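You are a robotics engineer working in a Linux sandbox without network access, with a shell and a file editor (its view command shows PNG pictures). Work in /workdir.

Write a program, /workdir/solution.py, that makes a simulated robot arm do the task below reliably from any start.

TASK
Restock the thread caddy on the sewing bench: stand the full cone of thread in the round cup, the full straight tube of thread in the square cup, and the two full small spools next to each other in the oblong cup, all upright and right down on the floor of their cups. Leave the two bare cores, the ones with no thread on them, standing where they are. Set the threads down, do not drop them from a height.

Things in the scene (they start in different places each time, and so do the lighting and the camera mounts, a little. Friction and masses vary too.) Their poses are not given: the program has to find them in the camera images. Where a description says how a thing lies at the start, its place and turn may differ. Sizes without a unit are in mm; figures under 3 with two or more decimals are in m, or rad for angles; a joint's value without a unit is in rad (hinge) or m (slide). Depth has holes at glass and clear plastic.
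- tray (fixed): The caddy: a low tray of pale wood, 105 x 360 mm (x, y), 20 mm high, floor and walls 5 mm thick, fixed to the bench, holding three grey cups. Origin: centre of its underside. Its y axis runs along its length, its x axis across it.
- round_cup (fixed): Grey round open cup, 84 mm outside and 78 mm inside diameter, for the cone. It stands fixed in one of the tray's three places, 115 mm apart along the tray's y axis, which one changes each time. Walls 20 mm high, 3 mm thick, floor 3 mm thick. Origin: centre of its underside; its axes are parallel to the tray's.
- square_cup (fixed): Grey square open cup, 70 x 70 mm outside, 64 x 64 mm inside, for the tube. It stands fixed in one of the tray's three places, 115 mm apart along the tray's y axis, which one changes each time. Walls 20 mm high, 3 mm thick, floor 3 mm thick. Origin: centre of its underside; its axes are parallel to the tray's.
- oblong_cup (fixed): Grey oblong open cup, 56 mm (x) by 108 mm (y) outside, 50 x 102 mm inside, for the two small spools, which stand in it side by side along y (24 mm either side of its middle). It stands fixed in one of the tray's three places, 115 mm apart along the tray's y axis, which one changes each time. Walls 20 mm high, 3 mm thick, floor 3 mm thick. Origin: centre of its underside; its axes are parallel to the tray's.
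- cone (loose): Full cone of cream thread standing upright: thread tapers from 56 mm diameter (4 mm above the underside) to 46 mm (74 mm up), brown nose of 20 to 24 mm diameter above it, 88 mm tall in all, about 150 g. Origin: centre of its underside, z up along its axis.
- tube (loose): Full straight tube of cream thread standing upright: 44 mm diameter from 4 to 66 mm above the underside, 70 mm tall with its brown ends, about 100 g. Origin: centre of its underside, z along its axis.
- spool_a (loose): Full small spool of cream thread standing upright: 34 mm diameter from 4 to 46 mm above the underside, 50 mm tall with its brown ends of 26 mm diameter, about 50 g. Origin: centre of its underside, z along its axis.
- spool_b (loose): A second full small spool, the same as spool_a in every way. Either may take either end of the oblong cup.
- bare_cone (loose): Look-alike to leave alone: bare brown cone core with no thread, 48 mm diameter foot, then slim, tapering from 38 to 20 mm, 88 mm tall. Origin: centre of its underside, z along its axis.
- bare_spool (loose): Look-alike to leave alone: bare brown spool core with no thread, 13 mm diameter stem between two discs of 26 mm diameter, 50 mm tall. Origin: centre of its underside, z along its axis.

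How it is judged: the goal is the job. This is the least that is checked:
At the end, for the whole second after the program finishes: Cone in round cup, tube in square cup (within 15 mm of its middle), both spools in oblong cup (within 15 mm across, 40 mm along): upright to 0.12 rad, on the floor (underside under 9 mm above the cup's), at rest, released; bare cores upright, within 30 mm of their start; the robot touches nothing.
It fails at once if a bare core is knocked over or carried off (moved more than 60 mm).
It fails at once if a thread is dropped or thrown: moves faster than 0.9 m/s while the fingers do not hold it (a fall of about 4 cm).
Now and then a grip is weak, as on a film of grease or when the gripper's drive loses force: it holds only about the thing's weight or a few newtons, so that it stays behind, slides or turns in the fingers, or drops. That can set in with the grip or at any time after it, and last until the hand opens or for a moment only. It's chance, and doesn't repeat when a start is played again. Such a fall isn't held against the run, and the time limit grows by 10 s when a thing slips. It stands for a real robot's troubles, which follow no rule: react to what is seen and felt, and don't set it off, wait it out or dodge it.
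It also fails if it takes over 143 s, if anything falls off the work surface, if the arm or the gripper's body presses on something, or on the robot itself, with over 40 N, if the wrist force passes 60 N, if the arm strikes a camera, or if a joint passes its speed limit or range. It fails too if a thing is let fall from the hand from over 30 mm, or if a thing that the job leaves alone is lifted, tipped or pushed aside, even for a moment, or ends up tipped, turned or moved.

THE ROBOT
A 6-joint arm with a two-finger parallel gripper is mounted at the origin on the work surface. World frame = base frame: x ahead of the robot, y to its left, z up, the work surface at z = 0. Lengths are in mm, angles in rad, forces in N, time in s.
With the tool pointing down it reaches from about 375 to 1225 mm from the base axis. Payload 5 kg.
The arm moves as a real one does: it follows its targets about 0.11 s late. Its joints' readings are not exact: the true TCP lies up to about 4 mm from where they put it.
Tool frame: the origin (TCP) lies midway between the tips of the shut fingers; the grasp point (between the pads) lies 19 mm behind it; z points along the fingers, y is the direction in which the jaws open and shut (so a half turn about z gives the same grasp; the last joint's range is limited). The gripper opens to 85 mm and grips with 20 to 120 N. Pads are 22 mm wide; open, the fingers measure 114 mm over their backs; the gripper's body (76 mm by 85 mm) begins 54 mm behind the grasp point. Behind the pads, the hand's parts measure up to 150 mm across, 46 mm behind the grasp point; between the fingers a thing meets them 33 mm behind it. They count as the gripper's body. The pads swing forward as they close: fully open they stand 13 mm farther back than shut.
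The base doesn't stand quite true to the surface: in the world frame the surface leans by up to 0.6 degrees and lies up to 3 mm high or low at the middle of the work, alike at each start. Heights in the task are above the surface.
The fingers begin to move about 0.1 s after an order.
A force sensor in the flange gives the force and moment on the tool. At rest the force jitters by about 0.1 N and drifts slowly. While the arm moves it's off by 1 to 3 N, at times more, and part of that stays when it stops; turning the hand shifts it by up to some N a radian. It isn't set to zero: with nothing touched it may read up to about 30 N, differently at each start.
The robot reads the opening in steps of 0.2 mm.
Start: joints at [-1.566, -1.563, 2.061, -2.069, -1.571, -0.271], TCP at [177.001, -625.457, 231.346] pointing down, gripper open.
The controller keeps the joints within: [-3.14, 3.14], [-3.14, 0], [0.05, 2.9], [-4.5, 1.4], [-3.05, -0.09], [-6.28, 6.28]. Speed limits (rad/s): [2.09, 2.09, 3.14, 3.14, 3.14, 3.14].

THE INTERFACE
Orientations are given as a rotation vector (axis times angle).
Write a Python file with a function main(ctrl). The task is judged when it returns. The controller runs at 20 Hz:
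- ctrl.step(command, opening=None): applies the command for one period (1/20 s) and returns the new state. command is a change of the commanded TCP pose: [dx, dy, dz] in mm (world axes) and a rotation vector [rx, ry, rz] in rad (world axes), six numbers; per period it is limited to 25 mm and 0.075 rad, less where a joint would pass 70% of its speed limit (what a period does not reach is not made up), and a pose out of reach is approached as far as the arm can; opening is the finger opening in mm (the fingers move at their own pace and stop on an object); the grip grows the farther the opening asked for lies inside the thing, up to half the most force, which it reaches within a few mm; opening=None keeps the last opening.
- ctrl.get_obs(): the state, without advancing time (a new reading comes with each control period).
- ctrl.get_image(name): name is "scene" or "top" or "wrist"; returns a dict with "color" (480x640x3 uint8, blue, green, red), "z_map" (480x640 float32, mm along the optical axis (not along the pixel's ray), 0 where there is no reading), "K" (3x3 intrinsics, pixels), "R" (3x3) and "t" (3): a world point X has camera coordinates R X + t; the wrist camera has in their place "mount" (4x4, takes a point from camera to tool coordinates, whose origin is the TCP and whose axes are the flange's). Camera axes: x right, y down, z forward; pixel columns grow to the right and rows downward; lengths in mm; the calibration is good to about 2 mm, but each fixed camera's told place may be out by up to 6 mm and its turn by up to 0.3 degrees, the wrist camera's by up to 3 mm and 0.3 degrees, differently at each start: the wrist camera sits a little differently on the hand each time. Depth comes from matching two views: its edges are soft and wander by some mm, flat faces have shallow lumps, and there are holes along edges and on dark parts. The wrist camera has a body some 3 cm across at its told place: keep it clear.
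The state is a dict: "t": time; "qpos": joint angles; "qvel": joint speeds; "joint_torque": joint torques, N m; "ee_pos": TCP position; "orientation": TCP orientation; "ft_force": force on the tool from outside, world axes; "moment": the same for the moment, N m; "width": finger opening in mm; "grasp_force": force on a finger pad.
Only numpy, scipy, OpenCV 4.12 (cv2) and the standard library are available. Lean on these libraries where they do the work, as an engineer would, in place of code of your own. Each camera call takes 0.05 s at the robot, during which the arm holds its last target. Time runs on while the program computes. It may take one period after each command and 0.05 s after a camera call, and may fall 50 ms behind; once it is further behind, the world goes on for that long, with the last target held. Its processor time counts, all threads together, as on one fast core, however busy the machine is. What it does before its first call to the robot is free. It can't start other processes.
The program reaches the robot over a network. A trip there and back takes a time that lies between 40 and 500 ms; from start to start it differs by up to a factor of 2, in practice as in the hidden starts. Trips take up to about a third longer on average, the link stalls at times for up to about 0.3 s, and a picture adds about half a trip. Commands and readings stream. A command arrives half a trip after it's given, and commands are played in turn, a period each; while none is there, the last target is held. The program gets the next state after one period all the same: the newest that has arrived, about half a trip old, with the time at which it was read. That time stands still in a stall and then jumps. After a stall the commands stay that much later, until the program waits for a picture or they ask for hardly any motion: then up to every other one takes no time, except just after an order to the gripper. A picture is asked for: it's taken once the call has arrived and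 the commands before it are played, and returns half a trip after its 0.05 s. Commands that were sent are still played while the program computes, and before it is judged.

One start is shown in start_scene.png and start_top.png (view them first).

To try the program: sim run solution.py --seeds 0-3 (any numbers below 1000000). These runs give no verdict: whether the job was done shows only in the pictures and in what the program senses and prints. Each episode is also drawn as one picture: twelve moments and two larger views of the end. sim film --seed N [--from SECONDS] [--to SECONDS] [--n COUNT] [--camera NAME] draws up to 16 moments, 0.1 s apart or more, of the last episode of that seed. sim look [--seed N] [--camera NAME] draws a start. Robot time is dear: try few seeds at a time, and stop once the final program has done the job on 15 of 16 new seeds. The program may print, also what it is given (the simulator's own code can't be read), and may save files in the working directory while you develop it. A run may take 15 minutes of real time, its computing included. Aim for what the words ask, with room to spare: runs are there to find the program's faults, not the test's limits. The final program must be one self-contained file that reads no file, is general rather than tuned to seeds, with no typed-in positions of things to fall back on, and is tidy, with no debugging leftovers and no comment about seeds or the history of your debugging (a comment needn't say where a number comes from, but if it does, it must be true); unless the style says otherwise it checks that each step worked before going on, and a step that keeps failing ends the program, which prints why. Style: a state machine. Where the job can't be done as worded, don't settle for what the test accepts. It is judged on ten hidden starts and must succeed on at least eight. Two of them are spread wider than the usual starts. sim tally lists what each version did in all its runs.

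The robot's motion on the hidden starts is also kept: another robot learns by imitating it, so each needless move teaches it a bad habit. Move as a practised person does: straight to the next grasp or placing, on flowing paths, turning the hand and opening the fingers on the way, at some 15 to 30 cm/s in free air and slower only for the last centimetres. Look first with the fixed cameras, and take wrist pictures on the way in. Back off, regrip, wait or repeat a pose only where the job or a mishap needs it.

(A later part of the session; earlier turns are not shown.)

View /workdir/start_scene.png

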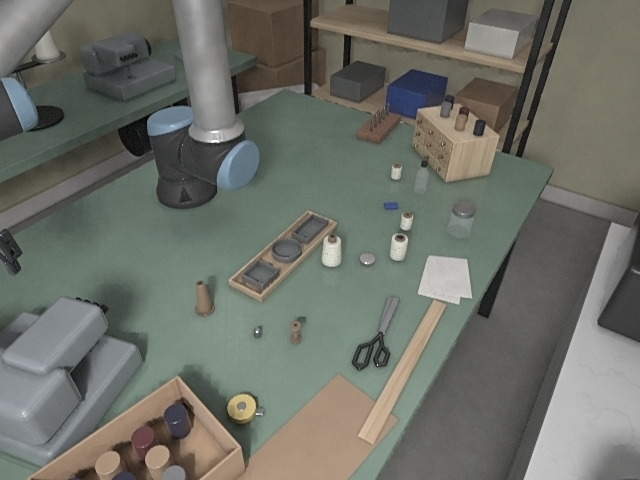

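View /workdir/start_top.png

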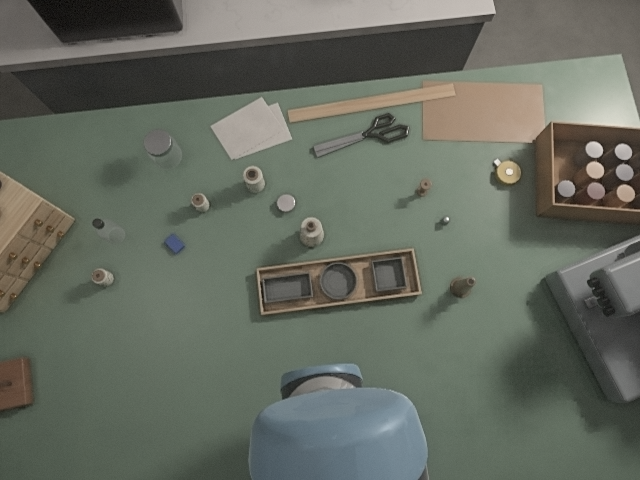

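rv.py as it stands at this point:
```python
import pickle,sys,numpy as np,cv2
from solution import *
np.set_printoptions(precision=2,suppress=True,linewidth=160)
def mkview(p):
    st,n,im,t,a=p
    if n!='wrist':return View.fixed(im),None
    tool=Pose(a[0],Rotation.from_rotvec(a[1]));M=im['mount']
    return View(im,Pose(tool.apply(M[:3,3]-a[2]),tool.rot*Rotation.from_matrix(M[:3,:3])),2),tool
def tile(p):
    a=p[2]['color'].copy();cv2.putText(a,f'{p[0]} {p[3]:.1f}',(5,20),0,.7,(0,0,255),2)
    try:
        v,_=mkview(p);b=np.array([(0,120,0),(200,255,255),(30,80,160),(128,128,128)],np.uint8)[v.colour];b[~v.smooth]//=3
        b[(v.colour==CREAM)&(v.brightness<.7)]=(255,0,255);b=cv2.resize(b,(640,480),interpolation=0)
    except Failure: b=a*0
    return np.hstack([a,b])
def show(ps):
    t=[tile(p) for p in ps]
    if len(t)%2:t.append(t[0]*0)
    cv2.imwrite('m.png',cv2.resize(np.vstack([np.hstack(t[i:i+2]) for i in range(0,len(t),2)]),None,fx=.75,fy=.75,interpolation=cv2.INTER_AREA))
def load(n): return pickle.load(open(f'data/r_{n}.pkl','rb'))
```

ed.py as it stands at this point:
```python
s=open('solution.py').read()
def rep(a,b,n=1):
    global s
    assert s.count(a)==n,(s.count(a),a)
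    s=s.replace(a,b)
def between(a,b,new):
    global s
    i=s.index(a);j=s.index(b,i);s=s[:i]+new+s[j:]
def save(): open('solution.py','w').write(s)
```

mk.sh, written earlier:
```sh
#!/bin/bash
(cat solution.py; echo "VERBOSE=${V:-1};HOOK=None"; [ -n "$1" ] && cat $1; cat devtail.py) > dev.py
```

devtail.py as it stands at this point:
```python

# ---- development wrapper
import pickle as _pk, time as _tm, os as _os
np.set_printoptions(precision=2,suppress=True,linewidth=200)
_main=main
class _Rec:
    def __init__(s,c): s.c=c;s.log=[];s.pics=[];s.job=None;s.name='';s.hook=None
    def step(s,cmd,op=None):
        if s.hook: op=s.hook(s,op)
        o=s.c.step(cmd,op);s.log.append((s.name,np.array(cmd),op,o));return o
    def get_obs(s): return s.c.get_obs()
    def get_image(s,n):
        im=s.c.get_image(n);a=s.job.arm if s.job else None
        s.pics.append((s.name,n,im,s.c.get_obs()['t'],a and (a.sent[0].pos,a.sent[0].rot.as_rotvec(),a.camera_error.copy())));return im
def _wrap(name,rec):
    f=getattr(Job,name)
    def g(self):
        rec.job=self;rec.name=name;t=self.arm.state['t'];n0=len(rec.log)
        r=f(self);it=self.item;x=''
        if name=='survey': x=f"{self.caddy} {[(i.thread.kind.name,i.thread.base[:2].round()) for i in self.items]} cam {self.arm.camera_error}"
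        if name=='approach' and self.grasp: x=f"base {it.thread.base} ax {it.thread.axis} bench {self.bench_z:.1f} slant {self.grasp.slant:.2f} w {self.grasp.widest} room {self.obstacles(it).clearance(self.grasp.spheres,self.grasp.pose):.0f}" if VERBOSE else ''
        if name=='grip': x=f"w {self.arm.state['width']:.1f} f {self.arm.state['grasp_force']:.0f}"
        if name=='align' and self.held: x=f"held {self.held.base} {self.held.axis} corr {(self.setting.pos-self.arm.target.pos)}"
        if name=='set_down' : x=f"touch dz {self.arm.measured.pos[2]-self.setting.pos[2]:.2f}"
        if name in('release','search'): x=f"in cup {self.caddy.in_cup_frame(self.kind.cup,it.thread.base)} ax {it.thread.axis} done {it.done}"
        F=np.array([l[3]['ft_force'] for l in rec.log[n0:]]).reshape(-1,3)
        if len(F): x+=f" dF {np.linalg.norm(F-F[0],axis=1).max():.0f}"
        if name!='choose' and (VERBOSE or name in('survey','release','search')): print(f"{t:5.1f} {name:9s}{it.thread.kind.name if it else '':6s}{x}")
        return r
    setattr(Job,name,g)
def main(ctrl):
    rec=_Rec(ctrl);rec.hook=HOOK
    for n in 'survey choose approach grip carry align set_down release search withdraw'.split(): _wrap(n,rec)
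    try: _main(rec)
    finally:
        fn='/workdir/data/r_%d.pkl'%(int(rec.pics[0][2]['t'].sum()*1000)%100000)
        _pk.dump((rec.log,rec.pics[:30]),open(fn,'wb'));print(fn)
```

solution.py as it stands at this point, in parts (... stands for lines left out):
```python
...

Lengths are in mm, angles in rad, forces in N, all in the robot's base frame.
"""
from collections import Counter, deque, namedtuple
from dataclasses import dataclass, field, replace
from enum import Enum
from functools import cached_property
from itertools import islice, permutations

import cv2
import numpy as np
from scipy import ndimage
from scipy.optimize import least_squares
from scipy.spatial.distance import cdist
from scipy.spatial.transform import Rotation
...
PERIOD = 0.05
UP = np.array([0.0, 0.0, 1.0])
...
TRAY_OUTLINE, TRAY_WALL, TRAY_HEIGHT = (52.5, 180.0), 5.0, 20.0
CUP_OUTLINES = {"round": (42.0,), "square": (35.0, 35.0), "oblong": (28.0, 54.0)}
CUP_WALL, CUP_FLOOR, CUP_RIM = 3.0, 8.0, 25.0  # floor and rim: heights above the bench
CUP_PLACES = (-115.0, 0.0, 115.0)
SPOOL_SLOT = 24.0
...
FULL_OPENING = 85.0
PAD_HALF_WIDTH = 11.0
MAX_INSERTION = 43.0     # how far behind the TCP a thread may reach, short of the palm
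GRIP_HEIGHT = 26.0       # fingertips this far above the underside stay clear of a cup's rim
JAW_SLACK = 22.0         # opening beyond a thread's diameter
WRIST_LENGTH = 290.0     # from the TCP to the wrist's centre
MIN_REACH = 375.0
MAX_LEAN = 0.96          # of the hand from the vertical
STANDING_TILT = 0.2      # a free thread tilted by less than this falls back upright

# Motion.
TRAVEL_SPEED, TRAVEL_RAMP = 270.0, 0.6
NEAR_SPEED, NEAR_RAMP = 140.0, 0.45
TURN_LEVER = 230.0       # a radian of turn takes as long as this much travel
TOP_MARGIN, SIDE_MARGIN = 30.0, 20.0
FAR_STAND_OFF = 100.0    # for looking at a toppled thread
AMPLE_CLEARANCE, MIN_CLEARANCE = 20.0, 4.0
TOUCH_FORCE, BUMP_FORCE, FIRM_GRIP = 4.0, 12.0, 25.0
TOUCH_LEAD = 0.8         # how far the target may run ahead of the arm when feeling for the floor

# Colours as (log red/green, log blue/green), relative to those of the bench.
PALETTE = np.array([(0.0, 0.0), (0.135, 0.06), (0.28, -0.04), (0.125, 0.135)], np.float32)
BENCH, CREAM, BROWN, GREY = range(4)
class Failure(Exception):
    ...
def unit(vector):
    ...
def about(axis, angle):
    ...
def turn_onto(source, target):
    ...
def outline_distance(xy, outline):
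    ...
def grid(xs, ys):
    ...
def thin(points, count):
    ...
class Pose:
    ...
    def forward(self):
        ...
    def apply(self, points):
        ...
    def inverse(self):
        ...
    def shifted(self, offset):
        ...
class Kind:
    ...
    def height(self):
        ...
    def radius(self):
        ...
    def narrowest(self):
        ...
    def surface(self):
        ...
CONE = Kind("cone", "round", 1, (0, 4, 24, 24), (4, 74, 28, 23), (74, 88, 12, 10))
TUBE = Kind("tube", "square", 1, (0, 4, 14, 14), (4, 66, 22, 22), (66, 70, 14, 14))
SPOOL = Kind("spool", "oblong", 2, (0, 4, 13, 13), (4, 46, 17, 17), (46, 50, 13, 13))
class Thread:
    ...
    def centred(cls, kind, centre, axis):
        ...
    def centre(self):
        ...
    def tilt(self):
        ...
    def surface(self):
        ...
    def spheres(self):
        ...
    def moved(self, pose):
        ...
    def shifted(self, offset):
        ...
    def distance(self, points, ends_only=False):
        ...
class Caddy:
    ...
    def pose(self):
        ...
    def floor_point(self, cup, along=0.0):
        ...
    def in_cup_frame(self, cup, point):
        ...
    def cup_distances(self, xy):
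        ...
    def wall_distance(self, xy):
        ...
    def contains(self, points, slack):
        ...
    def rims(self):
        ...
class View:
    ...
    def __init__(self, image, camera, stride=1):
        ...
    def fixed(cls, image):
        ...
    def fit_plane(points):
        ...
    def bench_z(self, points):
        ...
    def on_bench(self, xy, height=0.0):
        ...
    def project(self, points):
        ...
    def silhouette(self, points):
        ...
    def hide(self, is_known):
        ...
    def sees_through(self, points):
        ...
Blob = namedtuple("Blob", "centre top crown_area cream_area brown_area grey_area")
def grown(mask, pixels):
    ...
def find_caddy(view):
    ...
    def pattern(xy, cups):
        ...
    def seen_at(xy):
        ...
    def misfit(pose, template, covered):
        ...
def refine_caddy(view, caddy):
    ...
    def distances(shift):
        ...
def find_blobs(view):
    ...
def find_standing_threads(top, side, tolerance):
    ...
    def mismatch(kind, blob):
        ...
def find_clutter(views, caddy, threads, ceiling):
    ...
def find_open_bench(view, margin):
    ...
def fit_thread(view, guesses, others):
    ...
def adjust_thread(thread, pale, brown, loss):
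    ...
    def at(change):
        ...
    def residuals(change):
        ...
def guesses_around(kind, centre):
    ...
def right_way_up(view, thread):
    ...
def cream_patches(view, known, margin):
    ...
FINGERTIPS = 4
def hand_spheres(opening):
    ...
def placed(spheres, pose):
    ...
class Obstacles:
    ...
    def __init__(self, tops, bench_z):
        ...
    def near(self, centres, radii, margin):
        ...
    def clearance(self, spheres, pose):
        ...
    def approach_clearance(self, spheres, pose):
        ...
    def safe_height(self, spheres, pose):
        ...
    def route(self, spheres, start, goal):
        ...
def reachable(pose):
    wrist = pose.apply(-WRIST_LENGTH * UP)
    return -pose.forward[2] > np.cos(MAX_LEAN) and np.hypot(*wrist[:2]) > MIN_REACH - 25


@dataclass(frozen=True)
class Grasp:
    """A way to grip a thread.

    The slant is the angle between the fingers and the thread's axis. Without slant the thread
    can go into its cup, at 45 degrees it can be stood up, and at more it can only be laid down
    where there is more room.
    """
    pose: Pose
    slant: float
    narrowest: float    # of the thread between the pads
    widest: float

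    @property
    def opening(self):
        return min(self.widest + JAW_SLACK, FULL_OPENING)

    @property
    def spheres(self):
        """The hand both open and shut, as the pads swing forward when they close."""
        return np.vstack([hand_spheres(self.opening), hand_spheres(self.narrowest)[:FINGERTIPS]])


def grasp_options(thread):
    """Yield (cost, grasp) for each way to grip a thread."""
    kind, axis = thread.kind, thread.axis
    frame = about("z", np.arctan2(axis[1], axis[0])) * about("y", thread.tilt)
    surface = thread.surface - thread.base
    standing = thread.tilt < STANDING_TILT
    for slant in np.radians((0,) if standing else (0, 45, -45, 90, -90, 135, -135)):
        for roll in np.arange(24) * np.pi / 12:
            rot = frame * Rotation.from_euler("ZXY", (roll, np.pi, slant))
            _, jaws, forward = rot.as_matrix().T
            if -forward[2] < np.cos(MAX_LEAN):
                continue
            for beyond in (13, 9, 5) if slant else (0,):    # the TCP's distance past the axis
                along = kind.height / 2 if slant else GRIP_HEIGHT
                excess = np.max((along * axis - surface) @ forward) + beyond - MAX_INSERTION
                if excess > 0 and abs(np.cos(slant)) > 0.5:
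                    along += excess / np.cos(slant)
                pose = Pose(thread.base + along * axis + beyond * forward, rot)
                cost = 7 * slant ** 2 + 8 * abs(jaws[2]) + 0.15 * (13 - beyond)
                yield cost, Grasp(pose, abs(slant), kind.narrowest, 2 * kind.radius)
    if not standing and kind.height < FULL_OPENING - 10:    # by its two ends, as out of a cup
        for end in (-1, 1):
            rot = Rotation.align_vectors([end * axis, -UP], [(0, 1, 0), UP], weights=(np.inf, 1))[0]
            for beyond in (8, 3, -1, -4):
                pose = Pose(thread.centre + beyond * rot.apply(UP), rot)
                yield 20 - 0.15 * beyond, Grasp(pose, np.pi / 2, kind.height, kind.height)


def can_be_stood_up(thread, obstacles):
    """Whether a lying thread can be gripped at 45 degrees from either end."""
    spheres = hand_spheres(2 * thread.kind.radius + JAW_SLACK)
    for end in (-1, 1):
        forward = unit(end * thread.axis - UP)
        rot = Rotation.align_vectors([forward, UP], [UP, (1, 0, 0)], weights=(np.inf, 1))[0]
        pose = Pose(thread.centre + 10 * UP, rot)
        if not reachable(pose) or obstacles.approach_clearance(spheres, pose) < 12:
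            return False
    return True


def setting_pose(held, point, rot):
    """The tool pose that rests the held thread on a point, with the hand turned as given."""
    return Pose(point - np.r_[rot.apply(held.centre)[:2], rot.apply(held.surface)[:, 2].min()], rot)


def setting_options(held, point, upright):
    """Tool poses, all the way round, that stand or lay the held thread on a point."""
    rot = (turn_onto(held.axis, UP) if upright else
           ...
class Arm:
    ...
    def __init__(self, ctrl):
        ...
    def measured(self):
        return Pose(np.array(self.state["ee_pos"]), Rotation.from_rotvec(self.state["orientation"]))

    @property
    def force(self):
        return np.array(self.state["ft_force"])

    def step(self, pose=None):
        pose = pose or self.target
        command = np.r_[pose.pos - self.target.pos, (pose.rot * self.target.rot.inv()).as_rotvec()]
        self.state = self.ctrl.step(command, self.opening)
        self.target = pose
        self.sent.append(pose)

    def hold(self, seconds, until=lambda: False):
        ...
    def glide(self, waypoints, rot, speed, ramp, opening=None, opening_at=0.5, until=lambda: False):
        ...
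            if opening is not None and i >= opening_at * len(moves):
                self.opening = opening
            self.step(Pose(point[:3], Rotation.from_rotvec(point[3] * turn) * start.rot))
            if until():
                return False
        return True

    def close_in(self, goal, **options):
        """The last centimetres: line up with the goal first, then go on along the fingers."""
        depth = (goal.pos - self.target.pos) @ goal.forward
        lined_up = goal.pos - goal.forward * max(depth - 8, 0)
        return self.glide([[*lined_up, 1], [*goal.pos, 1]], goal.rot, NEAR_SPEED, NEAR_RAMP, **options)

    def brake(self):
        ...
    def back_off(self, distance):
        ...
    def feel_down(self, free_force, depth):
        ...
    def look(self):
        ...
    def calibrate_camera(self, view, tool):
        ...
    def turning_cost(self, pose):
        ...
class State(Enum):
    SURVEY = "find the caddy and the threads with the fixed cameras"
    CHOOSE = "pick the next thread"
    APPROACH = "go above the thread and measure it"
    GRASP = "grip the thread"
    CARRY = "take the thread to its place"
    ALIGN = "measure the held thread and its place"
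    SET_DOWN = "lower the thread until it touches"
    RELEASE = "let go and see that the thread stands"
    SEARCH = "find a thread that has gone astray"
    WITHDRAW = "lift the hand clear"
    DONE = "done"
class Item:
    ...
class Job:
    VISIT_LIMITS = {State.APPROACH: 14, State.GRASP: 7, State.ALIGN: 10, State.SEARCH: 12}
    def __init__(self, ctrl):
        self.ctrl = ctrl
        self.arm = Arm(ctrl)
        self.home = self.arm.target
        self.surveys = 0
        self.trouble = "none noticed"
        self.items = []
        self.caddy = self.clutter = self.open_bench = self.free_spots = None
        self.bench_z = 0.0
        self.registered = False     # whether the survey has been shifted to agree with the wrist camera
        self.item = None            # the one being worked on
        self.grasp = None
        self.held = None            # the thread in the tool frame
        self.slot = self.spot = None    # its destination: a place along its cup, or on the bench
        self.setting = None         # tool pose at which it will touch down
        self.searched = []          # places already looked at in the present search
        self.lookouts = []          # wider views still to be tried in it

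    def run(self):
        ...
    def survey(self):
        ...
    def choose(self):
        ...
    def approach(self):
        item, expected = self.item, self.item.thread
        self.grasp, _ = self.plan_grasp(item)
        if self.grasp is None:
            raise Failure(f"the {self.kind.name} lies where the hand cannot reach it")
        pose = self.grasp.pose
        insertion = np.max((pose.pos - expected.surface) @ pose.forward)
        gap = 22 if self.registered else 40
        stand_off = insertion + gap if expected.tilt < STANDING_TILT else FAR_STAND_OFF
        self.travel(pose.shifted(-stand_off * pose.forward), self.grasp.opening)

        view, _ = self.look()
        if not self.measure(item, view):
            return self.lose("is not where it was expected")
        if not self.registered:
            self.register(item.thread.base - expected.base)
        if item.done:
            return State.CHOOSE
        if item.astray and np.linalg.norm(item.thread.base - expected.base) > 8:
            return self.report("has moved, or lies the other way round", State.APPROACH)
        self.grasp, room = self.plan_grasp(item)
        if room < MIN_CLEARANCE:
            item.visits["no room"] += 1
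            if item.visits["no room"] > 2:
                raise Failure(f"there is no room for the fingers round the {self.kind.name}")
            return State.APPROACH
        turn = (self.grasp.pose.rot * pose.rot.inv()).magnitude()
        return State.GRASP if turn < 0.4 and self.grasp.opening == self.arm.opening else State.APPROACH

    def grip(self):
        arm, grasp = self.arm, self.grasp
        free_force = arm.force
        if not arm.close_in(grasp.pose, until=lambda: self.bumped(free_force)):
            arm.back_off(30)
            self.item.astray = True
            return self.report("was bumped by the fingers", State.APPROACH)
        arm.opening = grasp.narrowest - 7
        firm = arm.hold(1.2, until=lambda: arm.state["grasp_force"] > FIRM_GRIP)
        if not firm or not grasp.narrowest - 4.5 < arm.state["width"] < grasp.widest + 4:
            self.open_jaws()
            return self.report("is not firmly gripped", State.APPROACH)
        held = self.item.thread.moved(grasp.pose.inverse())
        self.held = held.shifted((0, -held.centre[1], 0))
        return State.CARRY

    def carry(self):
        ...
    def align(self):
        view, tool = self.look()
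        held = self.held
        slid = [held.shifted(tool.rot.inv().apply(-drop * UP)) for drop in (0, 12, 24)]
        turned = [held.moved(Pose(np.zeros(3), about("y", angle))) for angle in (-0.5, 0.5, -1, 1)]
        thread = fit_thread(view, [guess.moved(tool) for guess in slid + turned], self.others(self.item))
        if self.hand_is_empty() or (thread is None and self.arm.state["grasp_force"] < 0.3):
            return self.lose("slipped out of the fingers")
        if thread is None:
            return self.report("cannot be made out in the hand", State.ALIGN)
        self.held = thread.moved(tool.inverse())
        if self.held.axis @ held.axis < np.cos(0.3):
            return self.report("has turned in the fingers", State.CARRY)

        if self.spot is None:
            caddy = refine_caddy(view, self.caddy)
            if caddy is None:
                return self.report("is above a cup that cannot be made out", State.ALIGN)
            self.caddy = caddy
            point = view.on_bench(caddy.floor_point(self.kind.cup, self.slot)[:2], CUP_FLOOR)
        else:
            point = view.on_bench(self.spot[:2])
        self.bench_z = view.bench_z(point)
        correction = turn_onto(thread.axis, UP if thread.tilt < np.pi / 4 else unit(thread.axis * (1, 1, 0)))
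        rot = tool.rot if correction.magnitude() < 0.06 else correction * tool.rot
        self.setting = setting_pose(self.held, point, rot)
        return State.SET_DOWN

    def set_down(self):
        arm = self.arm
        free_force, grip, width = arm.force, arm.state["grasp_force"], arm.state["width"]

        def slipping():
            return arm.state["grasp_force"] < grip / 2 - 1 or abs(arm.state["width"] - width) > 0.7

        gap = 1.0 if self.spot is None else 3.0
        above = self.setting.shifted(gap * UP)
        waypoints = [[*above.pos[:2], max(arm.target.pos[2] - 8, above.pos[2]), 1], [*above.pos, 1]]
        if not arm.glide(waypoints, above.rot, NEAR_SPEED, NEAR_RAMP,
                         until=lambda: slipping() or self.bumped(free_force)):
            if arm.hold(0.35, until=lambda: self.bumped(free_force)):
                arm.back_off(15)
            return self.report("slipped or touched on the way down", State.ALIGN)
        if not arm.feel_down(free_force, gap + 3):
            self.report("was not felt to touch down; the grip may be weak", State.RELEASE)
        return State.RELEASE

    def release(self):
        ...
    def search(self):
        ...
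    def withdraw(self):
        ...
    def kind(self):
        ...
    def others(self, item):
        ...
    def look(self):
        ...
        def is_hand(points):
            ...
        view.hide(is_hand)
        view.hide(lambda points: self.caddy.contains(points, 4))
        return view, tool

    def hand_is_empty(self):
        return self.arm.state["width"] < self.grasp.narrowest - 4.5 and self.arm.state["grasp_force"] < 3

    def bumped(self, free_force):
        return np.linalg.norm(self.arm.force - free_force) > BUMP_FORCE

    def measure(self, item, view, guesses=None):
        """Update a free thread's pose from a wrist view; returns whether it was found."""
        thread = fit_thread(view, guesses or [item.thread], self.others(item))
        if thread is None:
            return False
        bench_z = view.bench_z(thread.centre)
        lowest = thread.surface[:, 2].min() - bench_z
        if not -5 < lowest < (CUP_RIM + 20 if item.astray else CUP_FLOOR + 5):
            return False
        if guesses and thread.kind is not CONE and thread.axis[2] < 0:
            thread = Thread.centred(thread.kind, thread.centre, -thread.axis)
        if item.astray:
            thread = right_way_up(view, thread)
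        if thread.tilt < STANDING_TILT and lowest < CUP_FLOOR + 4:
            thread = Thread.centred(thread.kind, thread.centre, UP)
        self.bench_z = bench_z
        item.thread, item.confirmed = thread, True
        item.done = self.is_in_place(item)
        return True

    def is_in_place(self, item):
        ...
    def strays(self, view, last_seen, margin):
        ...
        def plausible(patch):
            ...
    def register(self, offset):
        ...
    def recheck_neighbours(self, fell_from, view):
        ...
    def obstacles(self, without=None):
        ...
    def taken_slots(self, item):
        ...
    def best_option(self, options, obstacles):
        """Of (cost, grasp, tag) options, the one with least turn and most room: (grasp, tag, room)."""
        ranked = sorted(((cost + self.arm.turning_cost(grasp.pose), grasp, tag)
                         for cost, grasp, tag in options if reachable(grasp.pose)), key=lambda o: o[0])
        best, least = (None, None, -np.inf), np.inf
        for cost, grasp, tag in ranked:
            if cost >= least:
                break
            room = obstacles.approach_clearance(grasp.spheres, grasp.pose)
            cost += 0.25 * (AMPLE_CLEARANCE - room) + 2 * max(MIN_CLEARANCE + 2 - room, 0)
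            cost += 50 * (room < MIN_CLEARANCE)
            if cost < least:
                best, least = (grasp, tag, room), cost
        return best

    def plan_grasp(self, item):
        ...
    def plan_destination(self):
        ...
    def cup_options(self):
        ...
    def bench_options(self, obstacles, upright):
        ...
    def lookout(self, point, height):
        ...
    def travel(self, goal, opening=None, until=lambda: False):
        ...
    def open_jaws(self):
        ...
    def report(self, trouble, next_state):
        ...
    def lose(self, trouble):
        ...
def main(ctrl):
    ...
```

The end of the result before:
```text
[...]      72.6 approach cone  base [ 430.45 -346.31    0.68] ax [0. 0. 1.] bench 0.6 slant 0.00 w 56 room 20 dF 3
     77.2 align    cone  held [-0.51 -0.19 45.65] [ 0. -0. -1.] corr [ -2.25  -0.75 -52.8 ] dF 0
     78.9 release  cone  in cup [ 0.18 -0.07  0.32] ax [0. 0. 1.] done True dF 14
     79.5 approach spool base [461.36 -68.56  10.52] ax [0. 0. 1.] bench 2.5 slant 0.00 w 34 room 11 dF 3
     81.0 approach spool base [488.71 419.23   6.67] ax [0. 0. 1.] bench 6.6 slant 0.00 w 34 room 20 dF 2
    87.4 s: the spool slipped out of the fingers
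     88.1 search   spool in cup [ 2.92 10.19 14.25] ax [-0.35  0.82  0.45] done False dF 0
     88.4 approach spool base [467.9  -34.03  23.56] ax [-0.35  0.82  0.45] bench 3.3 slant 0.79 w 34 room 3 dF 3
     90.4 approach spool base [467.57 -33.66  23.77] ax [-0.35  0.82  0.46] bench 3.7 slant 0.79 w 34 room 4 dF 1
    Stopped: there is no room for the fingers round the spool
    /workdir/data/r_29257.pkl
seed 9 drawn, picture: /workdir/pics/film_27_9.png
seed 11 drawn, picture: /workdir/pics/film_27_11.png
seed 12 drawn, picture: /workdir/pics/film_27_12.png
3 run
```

```bash
cd /workdir; python3 - <<'E'
from rv import *
log,pics=load(33623)
for l in log:
    if l[3]['t']>9.6:print(l[0],round(l[3]['t'],2),l[1][:3],l[3]['ee_pos'],round(l[3]['width'],1),round(l[3]['grasp_force'],1),l[3]['ft_force'])
show(pics[-2:])
E
sim film --seed 9 --from 11.4 --to 12.27 --n 8 --camera wrist
```

View /workdir/pics/film_27_9.png

```text
grip 9.62 [ 0.28  0.68 -4.87] [ 485.9  -180.77   98.34] 77.9 0.0 [-8.29 -5.32 -8.74]
grip 9.67 [ 0.2   0.47 -3.4 ] [ 486.28 -179.83   91.69] 77.9 0.0 [-7.32 -6.04 -9.59]
grip 9.72 [ 0.11  0.27 -1.94] [ 486.64 -178.76   84.25] 77.9 0.0 [-7.64 -5.5  -9.62]
grip 9.78 [ 0.05  0.11 -0.8 ] [ 486.96 -178.     78.69] 77.9 0.0 [-7.23 -6.09 -9.34]
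grip 9.82 [ 0.01  0.02 -0.18] [ 487.1  -177.27   74.11] 77.9 0.0 [-7.36 -5.64 -9.58]
grip 9.88 [0. 0. 0.] [ 487.21 -176.76   70.87] 77.9 0.0 [-6.78 -6.67 -9.91]
grip 9.93 [0. 0. 0.] [ 487.32 -176.47   68.95] 77.9 0.0 [ -7.51  -5.46 -10.  ]
grip 9.97 [0. 0. 0.] [ 487.4  -176.34   67.93] 77.9 0.0 [ -7.16  -5.53 -10.14]
grip 10.03 [0. 0. 0.] [ 487.46 -176.32   67.52] 77.5 0.0 [ -7.45  -5.5  -10.42]
grip 10.07 [0. 0. 0.] [ 487.52 -176.33   67.39] 71.3 0.0 [-7.61 -5.61 -9.86]
grip 10.12 [0. 0. 0.] [ 487.55 -176.35   67.35] 64.2 0.0 [-7.6  -5.69 -9.84]
grip 10.18 [0. 0. 0.] [ 487.57 -176.36   67.35] 56.8 0.0 [-7.65 -5.71 -9.81]
grip 10.22 [0. 0. 0.] [ 487.58 -176.36   67.35] 49.3 1.3 [-8.6  -5.38 -8.1 ]
grip 10.27 [0. 0. 0.] [ 487.88 -176.7    67.72] 46.6 60.0 [-8.   -5.74  0.27]
carry 10.32 [0.   0.   0.14] [ 487.98 -176.74   67.79] 46.6 60.3 [-8.46 -5.47 -1.08]
carry 10.38 [0.   0.   0.68] [ 487.98 -176.73   67.79] 46.6 60.3 [-8.42 -5.57 -1.18]
carry 10.43 [0.04 0.07 1.7 ] [ 487.98 -176.73   67.8 ] 46.6 60.2 [-8.33 -5.58 -1.75]
carry 10.47 [0.2  0.35 3.07] [ 487.96 -176.71   67.87] 46.6 60.6 [-7.13 -5.89 -5.23]
carry 10.53 [0.56 0.98 4.53] [ 487.8  -176.56   68.11] 46.6 61.4 [ -7.29  -5.93 -11.7 ]
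carry 10.57 [1.13 1.98 5.8 ] [ 487.52 -176.28   68.88] 46.6 61.5 [ -7.76  -5.51 -12.68]
carry 10.62 [1.88 3.29 6.65] [ 487.5  -176.02   70.4 ] 46.6 61.5 [ -7.6   -5.9  -13.28]
carry 10.68 [2.72 4.76 6.97] [ 487.84 -175.31   74.07] 46.6 61.5 [ -8.03  -7.02 -13.85]
carry 10.72 [3.49 6.11 6.61] [ 488.59 -174.03   78.63] 46.6 61.5 [ -7.53  -7.23 -13.41]
carry 10.78 [4.   6.99 5.41] [ 489.96 -171.79   84.29] 46.6 61.5 [ -8.99  -7.79 -12.42]
carry 10.82 [4.1  7.17 3.56] [ 492.07 -168.32   90.67] 46.6 61.5 [ -7.8   -6.81 -12.1 ]
carry 10.88 [3.78 6.6  1.53] [ 494.92 -163.55   97.23] 46.6 61.5 [ -6.9   -7.74 -10.67]
carry 10.92 [ 3.11  5.44 -0.26] [ 497.8  -158.71  102.34] 46.6 61.5 [ -6.92  -7.05 -11.31]
carry 10.97 [ 2.28  3.99 -1.62] [ 502.27 -151.11  108.17] 46.6 61.5 [-7.41 -6.12 -9.1 ]
carry 11.03 [ 1.47  2.57 -2.43] [ 506.15 -144.47  111.42] 46.6 61.5 [ -7.63  -5.1  -10.93]
carry 11.07 [ 0.8   1.41 -2.6 ] [ 509.08 -139.28  112.74] 46.6 61.5 [ -8.25  -4.43 -10.64]
carry 11.12 [ 0.34  0.6  -2.2 ] [ 512.05 -133.95  112.82] 46.6 61.5 [-7.67 -4.11 -9.35]
carry 11.18 [ 0.09  0.16 -1.44] [ 514.59 -129.29  111.26] 46.6 61.5 [-6.97 -4.72 -9.94]
carry 11.22 [ 0.01  0.02 -0.65] [ 515.81 -127.01  109.54] 46.6 61.5 [ -6.77  -5.23 -11.5 ]
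carry 11.28 [ 0.    0.   -0.14] [ 516.79 -125.06  106.94] 46.6 61.5 [ -7.18  -4.72 -11.01]
align 11.32 [0. 0. 0.] [ 517.16 -124.24  105.05] 46.6 61.5 [ -6.83  -5.6  -11.58]
set_down 11.57 [-0.03 -0.01 -0.18] [ 517.46 -123.77  102.54] 45.5 64.5 [ -7.61  -6.05 -11.29]
set_down 11.62 [-0.1  -0.04 -0.81] [ 517.48 -123.78  102.54] 45.5 64.5 [ -7.63  -6.01 -11.14]
set_down 11.67 [-0.2  -0.07 -1.96] [ 517.49 -123.8   102.54] 45.5 64.5 [ -7.56  -6.05 -10.96]
set_down 11.72 [-0.26 -0.1  -3.45] [ 517.49 -123.83  102.44] 45.5 64.5 [ -7.38  -6.23 -10.99]
set_down 11.76 [-0.27 -0.1  -4.95] [ 517.47 -123.89  102.1 ] 45.5 64.5 [ -7.59  -5.97 -11.  ]
set_down 11.82 [-0.22 -0.08 -6.11] [ 517.4  -123.97  100.82] 45.5 64.5 [ -7.74  -5.59 -10.17]
set_down 11.86 [-0.13 -0.05 -6.75] [ 517.31 -124.04   99.  ] 45.5 64.5 [-7.83 -6.04 -9.8 ]
set_down 11.92 [-0.04 -0.02 -6.76] [ 517.09 -124.16   94.85] 45.5 64.5 [-7.52 -6.25 -9.96]
set_down 11.97 [-0.   -0.   -6.13] [ 516.89 -124.26   89.95] 45.5 64.5 [-7.43 -5.95 -9.71]
set_down 12.01 [ 0.    0.   -4.97] [ 516.68 -124.28   85.05] 45.5 64.5 [-7.25 -6.5  -9.92]
set_down 12.06 [ 0.    0.   -3.47] [ 516.49 -124.29   78.67] 45.5 64.5 [ -7.55  -6.26 -11.32]
set_down 12.12 [ 0.    0.   -1.98] [ 516.35 -124.29   71.26] 45.5 64.5 [ -7.96  -4.41 -12.29]
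set_down 12.16 [ 0.    0.   -0.82] [ 516.32 -124.3    66.49] 45.5 64.5 [ -7.86  -5.42 -12.59]
set_down 12.22 [ 0.    0.   -0.18] [ 516.14 -124.21   60.94] 45.5 64.5 [ -7.39  -6.43 -12.68]
picture: /workdir/pics/part_1_9.png
```

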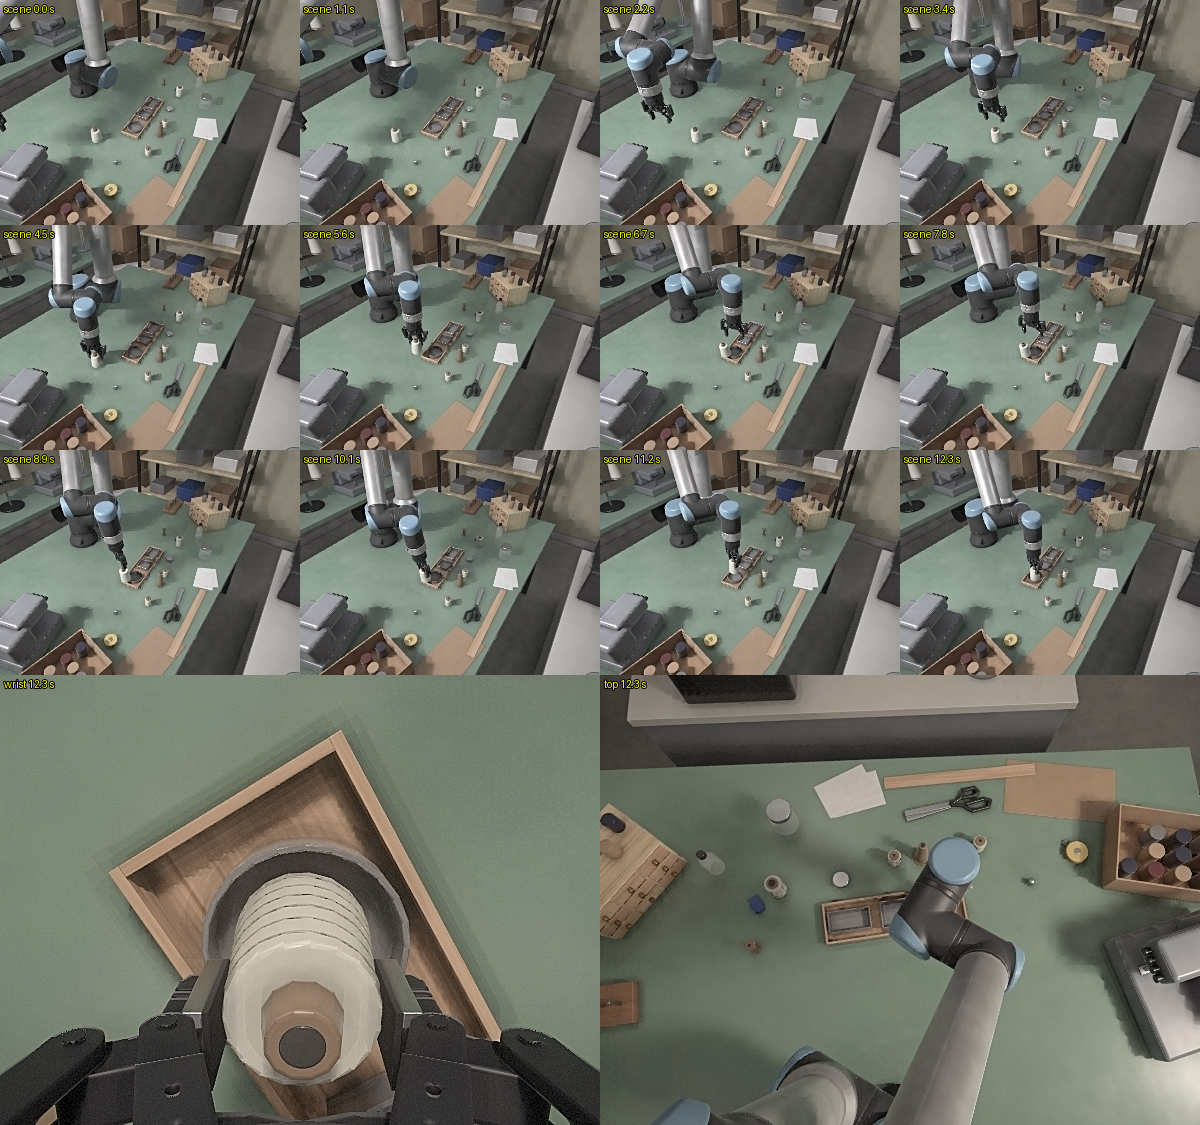

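```bash
cd /workdir; python3 - <<'E'
from rv import *
import glob
for f in sorted(glob.glob('data/r_*.pkl')):
    try: log,pics=pickle.load(open(f,'rb'))
    except Exception: continue
    out=[]
    for i,l in enumerate(log):
        if l[0]=='align' and log[i-1][0]=='carry':
            j=i+1
            while j<len(log) and log[j][0]=='set_down' and (j<i+6 or np.linalg.norm(log[j][1][:3])>0):j+=1
            g=np.array([x[3]['grasp_force'] for x in log[i:j]]);w=np.array([x[3]['width'] for x in log[i:j]])
            out.append('%.0f:%.2f/%.1f'%(w[0],abs(g-g[0]).max(),abs(w-w[0]).max()))
    print(f,out)
log=load(93138)[0]
print([(round(l[3]['t'],2),round(l[3]['ee_pos'][2]),round(l[3]['width'],1),round(l[3]['grasp_force'],1)) for l in log if 79.9<l[3]['t']<81.2])
E
```

```text
data/r_23992.pkl ['43:0.00/0.0', '32:0.00/0.0', '32:0.01/0.0', '46:0.01/0.0']
data/r_29257.pkl ['48:0.00/0.0', '32:0.00/0.0', '32:0.01/0.0', '42:0.00/0.0', '43:0.00/0.0', '47:0.00/0.0', '46:0.00/0.0']
data/r_33385.pkl ['43:0.00/0.0', '32:0.01/0.0']
data/r_33623.pkl ['47:3.05/1.1']
data/r_36769.pkl ['47:0.01/0.0', '46:0.00/0.0']
data/r_37815.pkl ['32:0.00/0.0', '32:0.02/0.0', '43:0.00/0.0', '33:0.00/0.0', '46:0.00/0.0']
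data/r_52762.pkl ['43:0.00/0.0', '32:0.01/0.0', '32:0.00/0.0', '47:0.00/0.0']
data/r_67312.pkl ['32:0.01/0.0', '47:0.00/0.0', '43:0.01/0.0', '32:0.01/0.0']
data/r_72544.pkl ['28:0.01/0.0', '32:0.00/0.0', '47:0.00/0.0', '46:0.00/0.0', '43:0.00/0.0', '32:0.01/0.0']
data/r_79964.pkl ['33:0.00/0.0', '46:0.01/0.0', '32:0.00/0.0', '43:0.00/0.0']
data/r_84829.pkl ['43:0.00/0.0', '32:0.01/0.0', '46:0.00/0.0', '32:0.01/0.0']
data/r_93138.pkl ['48:0.00/0.0', '32:0.00/0.0', '32:0.00/0.0', '48:0.01/0.0', '48:0.00/0.0', '47:0.01/0.0', '42:0.01/0.0', '42:0.00/0.0', '43:0.00/0.0']
data/r_i3.pkl ['28:0.01/0.0', '32:0.00/0.0', '47:0.00/0.0', '46:0.00/0.0', '43:0.00/0.0', '32:0.01/0.0']
[(79.92, 29, 65.9, 0.0), (79.97, 27, 65.9, 0.0), (80.02, 26, 65.9, 0.0), (80.07, 26, 63.5, 0.0), (80.12, 26, 56.6, 0.0), (80.17, 26, 49.1, 0.0), (80.22, 26, 42.6, 59.3), (80.27, 26, 42.6, 60.9), (80.32, 26, 42.6, 60.9), (80.37, 26, 42.6, 60.9), (80.42, 26, 42.6, 60.6), (80.47, 27, 42.6, 60.5), (80.52, 28, 43.3, 11.1), (80.57, 30, 43.5, 4.4), (80.62, 34, 43.5, 3.7), (80.67, 39, 43.5, 3.2), (80.72, 46, 43.5, 2.5), (80.77, 52, 43.5, 1.5), (80.82, 60, 41.1, 0.2), (80.87, 66, 37.1, 0.0), (80.92, 73, 37.1, 0.0), (80.97, 79, 37.1, 0.0), (81.02, 84, 37.1, 0.0), (81.07, 88, 39.5, 0.0), (81.12, 92, 46.6, 0.0), (81.17, 94, 53.9, 0.0)]
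```

```bash
cd /workdir; python3 - <<'E'
from ed import *
rep('''        view, tool = self.look()
        held = self.held
''','''        self.steady_grip = self.arm.grip
        view, tool = self.look()
        held = self.held
''')
rep('''        if thread is None:
            return self.report("cannot be made out in the hand"''','''        if self.grip_has_changed():
            return self.report("is shifting in the fingers", State.ALIGN)
        if thread is None:
            return self.report("cannot be made out in the hand"''')
between("    def set_down(self):","        if not arm.feel_down",'''    def set_down(self):
        arm = self.arm
        free_force = arm.force
        gap = 1.0 if self.spot is None else 3.0
        above = self.setting.shifted(gap * UP)
        waypoints = [[*above.pos[:2], max(arm.target.pos[2] - 8, above.pos[2]), 1], [*above.pos, 1]]
        if not arm.glide(waypoints, above.rot, NEAR_SPEED, NEAR_RAMP,
                         until=lambda: self.grip_has_changed() or self.bumped(free_force)):
            if arm.target.pos[2] < above.pos[2] + 30 or self.bumped(free_force):
                arm.back_off(5)
            arm.hold(0.25)
            return self.report("slipped or touched on the way down", State.ALIGN)
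''')
rep('''    def bumped(self''','''    def grip_has_changed(self):
        """A steady grip reads the same throughout; a slip shows in its force or its width."""
        return bool(np.any(np.abs(self.arm.grip - self.steady_grip) > (0.8, 0.3)))

    def bumped(self''')
rep('''    def step(self, pose=None):''','''    @property
    def grip(self):
        return np.array([self.state["grasp_force"], self.state["width"]])

    def step(self, pose=None):''')
rep('''        self.slot = self.spot''','''        self.steady_grip = None     # the grip's readings when the held thread was last measured
        self.slot = self.spot''')
rep('''    widest: float

''','''    widest: float
    slack: float = JAW_SLACK

''')
rep("min(self.widest + JAW_SLACK, FULL_OPENING)","min(self.widest + self.slack, FULL_OPENING)")
between("def grasp_options(","def can_be_stood_up",'''def grasp_options(thread):
    """Yield (cost, grasp) for each way to grip a thread."""
    if thread.tilt < STANDING_TILT:
        yield from body_grasps(thread, 0.0)
        return
    slants = np.radians((0, 45, -45, 90, -90, 135, -135))
    for cost, grasp in chain(*(body_grasps(thread, slant) for slant in slants), end_grasps(thread)):
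        yield cost, grasp
        yield cost + 2, replace(grasp, slack=JAW_SLACK / 2)


def body_grasps(thread, slant):
    """Grasps across the thread's body. Shallow ones, short of its axis, keep the fingers out of a cup."""
    kind, axis = thread.kind, thread.axis
    frame = about("z", np.arctan2(axis[1], axis[0])) * about("y", thread.tilt)
    surface = thread.surface - thread.base
    square_on = abs(np.cos(slant)) < 0.1
    depths = (13, 7, 2, -2, -5) if square_on else (13, 9, 5, 1) if slant else (0,)
    for roll in np.arange(24) * np.pi / 12:
        rot = frame * Rotation.from_euler("ZXY", (roll, np.pi, slant))
        _, jaws, forward = rot.as_matrix().T
        if -forward[2] < np.cos(MAX_LEAN):
            continue
        for depth in depths:    # of the TCP past the axis
            along = kind.height / 2 if slant else GRIP_HEIGHT
            if not square_on:
                excess = np.max((along * axis - surface) @ forward) + depth - MAX_INSERTION
                along += max(excess, 0) / np.cos(slant)
            pose = Pose(thread.base + along * axis + depth * forward, rot)
            cost = 7 * slant ** 2 + 8 * abs(jaws[2]) + 0.15 * (13 - depth) - min(depth, 0)
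            yield cost, Grasp(pose, kind.narrowest + min(depth, 0), 2 * kind.radius)


def end_grasps(thread):
    """Grasps of a lying thread by its two ends."""
    length = thread.kind.height
    for end in (-1, 1) if length < FULL_OPENING - 10 else ():
        rot = Rotation.align_vectors([end * thread.axis, -UP], [(0, 1, 0), UP], weights=(np.inf, 1))[0]
        for depth in (8, 3, -1, -4):
            yield 20 - 0.15 * depth, Grasp(Pose(thread.centre + depth * rot.apply(UP), rot), length, length)


''')
rep('''    """A way to grip a thread.

    The slant is the angle between the fingers and the thread's axis. Without slant the thread
    can go into its cup, at 45 degrees it can be stood up, and at more it can only be laid down
    where there is more room.
    """
    pose: Pose
    slant: float
''','''    """A way to grip a thread."""
    pose: Pose
''')
rep('''    """Yield (cost, grasp) for each way to grip a thread."""
''','''    """Yield (cost, grasp) for each way to grip a thread.

    The slant is the angle between the fingers and the thread's axis. Gripped without slant the
    thread can go into its cup, at 45 degrees it can be stood up, and at more it can only be
    laid down where there is more room.
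    """
''')
rep("import islice, permutations","import chain, islice, permutations")
rep("AMPLE_CLEARANCE, MIN_CLEARANCE = 20.0, 4.0","AMPLE_CLEARANCE, MIN_CLEARANCE = 20.0, 3.0")
rep("2 * max(MIN_CLEARANCE + 2 - room, 0)","2 * max(MIN_CLEARANCE + 3 - room, 0)")
rep('''    def close_in(self, goal, **options):''','''    def close_in(self, goal, speed, until):''')
rep("goal.rot, NEAR_SPEED, NEAR_RAMP, **options)","goal.rot, speed, NEAR_RAMP, until=until)")
rep('''        if not arm.close_in(grasp.pose, until=''','''        speed = NEAR_SPEED if self.room > 6 else NEAR_SPEED / 3
        if not arm.close_in(grasp.pose, speed, until=''')
rep('''        self.grasp, room = self.plan_grasp(item)
        if room <''','''        self.grasp, self.room = self.plan_grasp(item)
        if self.room <''')
rep("        self.grasp = None\n","        self.grasp, self.room = None, 0.0\n")
import ed;ed.save()
s=open('devtail.py').read().replace("slant {self.grasp.slant:.2f}","slant {np.arccos(np.clip(-self.grasp.pose.forward@it.thread.axis,-1,1)):.2f} n {self.grasp.narrowest} op {self.grasp.opening}");open('devtail.py','w').write(s)
E
cat > i2.py <<'E'
def _mk():
    S={'n':0,'k':0,'seen':set(),'sd':set(),'i':0}
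    def hook(rec,op):
        j=rec.job
        # drop the second spool above the cup
        if rec.name=='carry' and j.kind is SPOOL and j.taken_slots(j.item) and not S['seen'] and np.linalg.norm((j.arm.target.pos-j.setting.pos)[:2])<60:
            S['seen'].add(1);S['k']=3
        if S['k']>0: S['k']-=1;return op+22
        # brief loosening during the first descent of each other thread
        if rec.name=='set_down' and id(j.item) not in S['sd'] and not S['seen']:
            S['i']+=1
            if S['i']==2+2*len(S['sd']): S['sd'].add(id(j.item));S['i']=0;S['l']=3;S['w']=j.arm.state['width']+(2.4 if j.kind is not CONE else 2.6)
        if S.get('l',0)>0: S['l']-=1;return S['w']
        return op
    return hook
HOOK=_mk()
E
./mk.sh i2.py;  sim run dev.py --seeds 11,12 | cut -c1-170 | grep -v -e survey -e ' carry ' 
```

```text
seed 11: ran (63.73 s, 1.0 s of it while the program computed)
  peaks (forces smoothed over 0.04 s; joint_speed as a share of its limit): {'wrist_N': 20.6, 'joint_speed': 0.37}
  printed:
      0.7 approach spool base [ 350.68 -280.8    -2.67] ax [0. 0. 1.] bench -2.7 slant 0.00 n 34 op 56.0 w 34 room 20 dF 2
      3.0 grip     spool w 32.2 f 57 dF 35
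    5.0 s: the spool slipped out of the fingers
      5.7 search   spool in cup [ -37.19 -238.44   -6.33] ax [0. 0. 1.] done False dF 0
      5.9 approach spool base [ 355.95 -276.74   -2.62] ax [0. 0. 1.] bench -2.7 slant 0.00 n 34 op 56.0 w 34 room 20 dF 2
      7.0 grip     spool w 32.0 f 56 dF 37
    8.8 s: the spool slipped out of the fingers
      9.4 search   spool in cup [ -32.31 -233.42   -6.44] ax [0. 0. 1.] done False dF 0
      9.7 approach spool base [ 361.28 -272.31   -2.53] ax [0. 0. 1.] bench -2.7 slant 0.00 n 34 op 56.0 w 34 room 20 dF 2
     10.7 grip     spool w 32.0 f 56 dF 37
     13.3 align    spool held [-0.37  0.4  26.19] [ 0.   -0.01 -1.  ] corr [  2.3    0.63 -49.83] dF 0
    14.0 s: the spool slipped or touched on the way down
     13.5 set_down spool touch dz 40.29 dF 2
    14.5 s: the spool slipped out of the fingers
     14.0 align    spool  dF 2
     15.3 search   spool in cup [ -1.02 -24.1    1.17] ax [0. 0. 1.] done True dF 0
     15.5 approach cone  base [596.28 132.7    1.6 ] ax [0. 0. 1.] bench 1.5 slant 0.00 n 46 op 78.0 w 56 room 20 dF 2
     17.3 grip     cone  w 47.1 f 57 dF 52
     19.9 align    cone  held [ 0.08  0.4  45.54] [-0. -0. -1.] corr [  0.69   0.34 -49.75] dF 0
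    21.2 s: the cone slipped or touched on the way down
     20.1 set_down cone  touch dz 44.27 dF 6
     21.2 align    cone  held [ 0.12  0.49 45.56] [-0.   -0.01 -1.  ] corr [  0.16   0.3  -43.96] dF 0
     21.4 set_down cone  touch dz -0.45 dF 12
     22.7 release  cone  in cup [-0.02 -0.03  0.09] ax [0. 0. 1.] done True dF 16
     23.2 approach tube  base [ 664.37 -207.53   -0.53] ax [0. 0. 1.] bench -0.7 slant 0.00 n 44 op 66.0 w 44 room 20 dF 3
     25.5 grip     tube  w 42.8 f 61 dF 6
     28.4 align    tube  held [-0.52 -0.03 27.13] [-0.  0. -1.] corr [ -1.72  -1.14 -53.9 ] dF 0
    29.8 s: the tube slipped or touched on the way down
     28.6 set_down tube  touch dz 36.72 dF 21
     29.8 align    tube  held [-0.35  0.54 51.85] [ 0.01 -0.   -1.  ] corr [  0.07   0.3  -11.68] dF 0
     30.0 set_down tube  touch dz -0.09 dF 15
     31.0 release  tube  in cup [ 0.15 -0.11  0.33] ax [0. 0. 1.] done True dF 18
     31.5 approach spool base [388.88 409.93   2.88] ax [0. 0. 1.] bench 2.7 slant 0.00 n 34 op 56.0 w 34 room 20 dF 2
     34.6 grip     spool w 32.2 f 57 dF 34
    38.2 s: the spool slipped out of the fingers
     38.9 search   spool in cup [  6.73 -10.22  17.94] ax [0.21 0.98 0.02] done False dF 0
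     39.1 approach spool base [442.32 -58.34  24.12] ax [0.25 0.97 0.  ] bench -0.4 slant 1.57 n 29 op 56.0 w 34 room 6 dF 1
     40.8 grip     spool w 29.1 f 56 dF 14
     45.3 align    spool held [25.42 -0.47  5.3 ] [-1.    0.03  0.  ] corr [  0.28   0.37 -34.81] dF 0
     45.5 set_down spool touch dz -0.41 dF 11
     47.4 release  spool in cup [126.99  -9.73   9.51] ax [-0.23 -0.97 -0.  ] done False dF 14
     47.8 approach spool base [560.3  -81.06  15.69] ax [-0.24 -0.97 -0.  ] bench -0.9 slant 0.79 n 34 op 56.0 w 34 room 10 dF 4
     49.6 grip     spool w 32.0 f 52 dF 22
     53.2 align    spool held [-18.06   0.29  17.35] [ 0.7  -0.   -0.71] corr [  0.26   0.04 -33.14] dF 0
     53.4 set_down spool touch dz 0.21 dF 9
     55.1 release  spool in cup [125.56 -34.08  -6.3 ] ax [0. 0. 1.] done False dF 12
     55.6 approach spool base [ 554.51 -104.76   -0.56] ax [0. 0. 1.] bench -0.6 slant 0.00 n 34 op 56.0 w 34 room 20 dF 4
     57.3 grip     spool w 32.0 f 57 dF 31
     59.6 align    spool held [-0.47  0.66 25.93] [ 0.01 -0.01 -1.  ] corr [  1.23   0.75 -51.  ] dF 0
     59.8 set_down spool touch dz 0.15 dF 16
     61.1 release  spool in cup [ 0.26 24.    0.72] ax [0. 0. 1.] done True dF 23
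     61.6 withdraw spool  dF 2
    The caddy is restocked.
    /workdir/data/r_93138.pkl
seed 12: ran (62.41 s, 2.92 s of it while the program computed)
  peaks (forces smoothed over 0.04 s; joint_speed as a share of its limit): {'wrist_N': 53.37, 'joint_speed': 0.51}
  printed:
      0.9 approach spool base [583.89 -89.89   2.93] ax [0. 0. 1.] bench 2.9 slant 0.00 n 34 op 56.0 w 34 room 20 dF 3
      4.3 grip     spool w 32.0 f 51 dF 29
      6.8 align    spool held [-0.17 -0.32 26.38] [-0.01  0.02 -1.  ] corr [ -0.39  -4.95 -51.72] dF 0
    7.6 s: the spool slipped or touched on the way down
      7.1 set_down spool touch dz 37.52 dF 2
      7.6 align    spool held [-0.11 -0.11 26.42] [-0.01  0.   -1.  ] corr [ -0.45  -1.09 -36.2 ] dF 0
      7.9 set_down spool touch dz -0.55 dF 8
      9.4 release  spool in cup [  0.15 -24.1   -0.17] ax [0. 0. 1.] done True dF 11
      9.9 approach tube  base [679.47  86.35   4.91] ax [0. 0. 1.] bench 4.8 slant 0.00 n 44 op 66.0 w 44 room 20 dF 3
     12.0 grip     tube  w 42.6 f 61 dF 2
     14.8 align    tube  held [-0.08 -0.77 27.2 ] [-0.    0.02 -1.  ] corr [  0.78   0.8  -50.52] dF 0
    16.2 s: the tube slipped or touched on the way down
     15.1 set_down tube  touch dz 41.59 dF 44
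     16.2 align    tube  held [-1.31  0.82 58.33] [ 0.02 -0.01 -1.  ] corr [  0.74   0.   -10.19] dF 0
     16.5 set_down tube  touch dz -0.06 dF 10
     17.7 release  tube  in cup [-0.69  0.03  0.17] ax [0. 0. 1.] done True dF 12
     18.2 approach cone  base [581.98 358.66   6.69] ax [0. 0. 1.] bench 6.7 slant 0.00 n 46 op 78.0 w 56 room 20 dF 2
     20.4 grip     cone  w 46.8 f 42 dF 41
     24.4 align    cone  held [-0.07 -0.78 45.63] [ 0.    0.01 -1.  ] corr [ -2.3   -0.78 -52.84] dF 0
    25.9 s: the cone slipped or touched on the way down
     24.6 set_down cone  touch dz 30.56 dF 27
     25.9 align    cone  held [-1.24 -0.91 66.08] [ 0.01  0.01 -1.  ] corr [ -0.88  -0.99 -10.04] dF 0
     26.1 set_down cone  touch dz -0.41 dF 11
     27.3 release  cone  in cup [0.98 0.55 0.09] ax [0. 0. 1.] done True dF 12
     28.0 approach spool base [488.33 419.37   6.7 ] ax [0. 0. 1.] bench 6.6 slant 0.00 n 34 op 56.0 w 34 room 20 dF 3
     31.1 grip     spool w 31.7 f 60 dF 5
    35.4 s: the spool slipped out of the fingers
     34.6 align    spool  dF 2
     36.0 search   spool in cup [24.44 46.36 40.94] ax [-0.76 -0.29 -0.58] done False dF 0
     36.3 approach spool base [493.08  -4.65  49.13] ax [-0.77 -0.28 -0.57] bench 2.0 slant 2.36 n 34 op 45.0 w 34 room 7 dF 2
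     38.8 approach spool base [495.52  -3.02  50.4 ] ax [-0.77 -0.29 -0.56] bench 3.3 slant 1.57 n 29 op 56.0 w 34 room 3 dF 3
     40.7 approach spool base [493.52  -3.97  48.82] ax [-0.78 -0.29 -0.56] bench 2.0 slant 2.36 n 34 op 45.0 w 34 room 6 dF 2
     42.4 approach spool base [495.61  -2.74  50.18] ax [-0.77 -0.3  -0.56] bench 3.3 slant 1.57 n 29 op 56.0 w 34 room 3 dF 3
     44.3 approach spool base [493.21  -3.85  48.75] ax [-0.78 -0.3  -0.56] bench 2.1 slant 2.36 n 34 op 45.0 w 34 room 6 dF 3
     46.1 approach spool base [495.11  -2.34  50.34] ax [-0.76 -0.31 -0.57] bench 3.3 slant 1.57 n 29 op 56.0 w 34 room 4 dF 2
     48.0 approach spool base [493.29  -3.82  48.82] ax [-0.78 -0.3  -0.56] bench 2.0 slant 2.36 n 34 op 45.0 w 34 room 6 dF 2
     49.8 approach spool base [495.51  -3.    50.61] ax [-0.77 -0.28 -0.58] bench 3.3 slant 1.57 n 29 op 45.0 w 34 room 3 dF 2
     51.7 approach spool base [493.12  -4.1   48.74] ax [-0.78 -0.29 -0.56] bench 2.0 slant 2.36 n 34 op 45.0 w 34 room 6 dF 2
     53.5 approach spool base [495.42  -2.94  50.21] ax [-0.77 -0.29 -0.57] bench 3.4 slant 1.57 n 29 op 45.0 w 34 room 4 dF 3
     55.4 approach spool base [493.27  -4.35  49.14] ax [-0.77 -0.29 -0.57] bench 2.0 slant 2.36 n 34 op 45.0 w 34 room 6 dF 2
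     57.2 approach spool base [495.47  -2.63  50.29] ax [-0.77 -0.3  -0.57] bench 3.3 slant 1.57 n 29 op 56.0 w 34 room 3 dF 2
     59.1 approach spool base [493.55  -3.72  49.2 ] ax [-0.78 -0.29 -0.56] bench 2.1 slant 2.36 n 34 op 45.0 w 34 room 7 dF 3
    Stopped: cannot go above the thread and measure it (spool); last trouble: it slipped out of the fingers
    /workdir/data/r_29257.pkl
seed 11 drawn, picture: /workdir/pics/film_29_11.png
seed 12 drawn, picture: /workdir/pics/film_29_12.png
2 run
```

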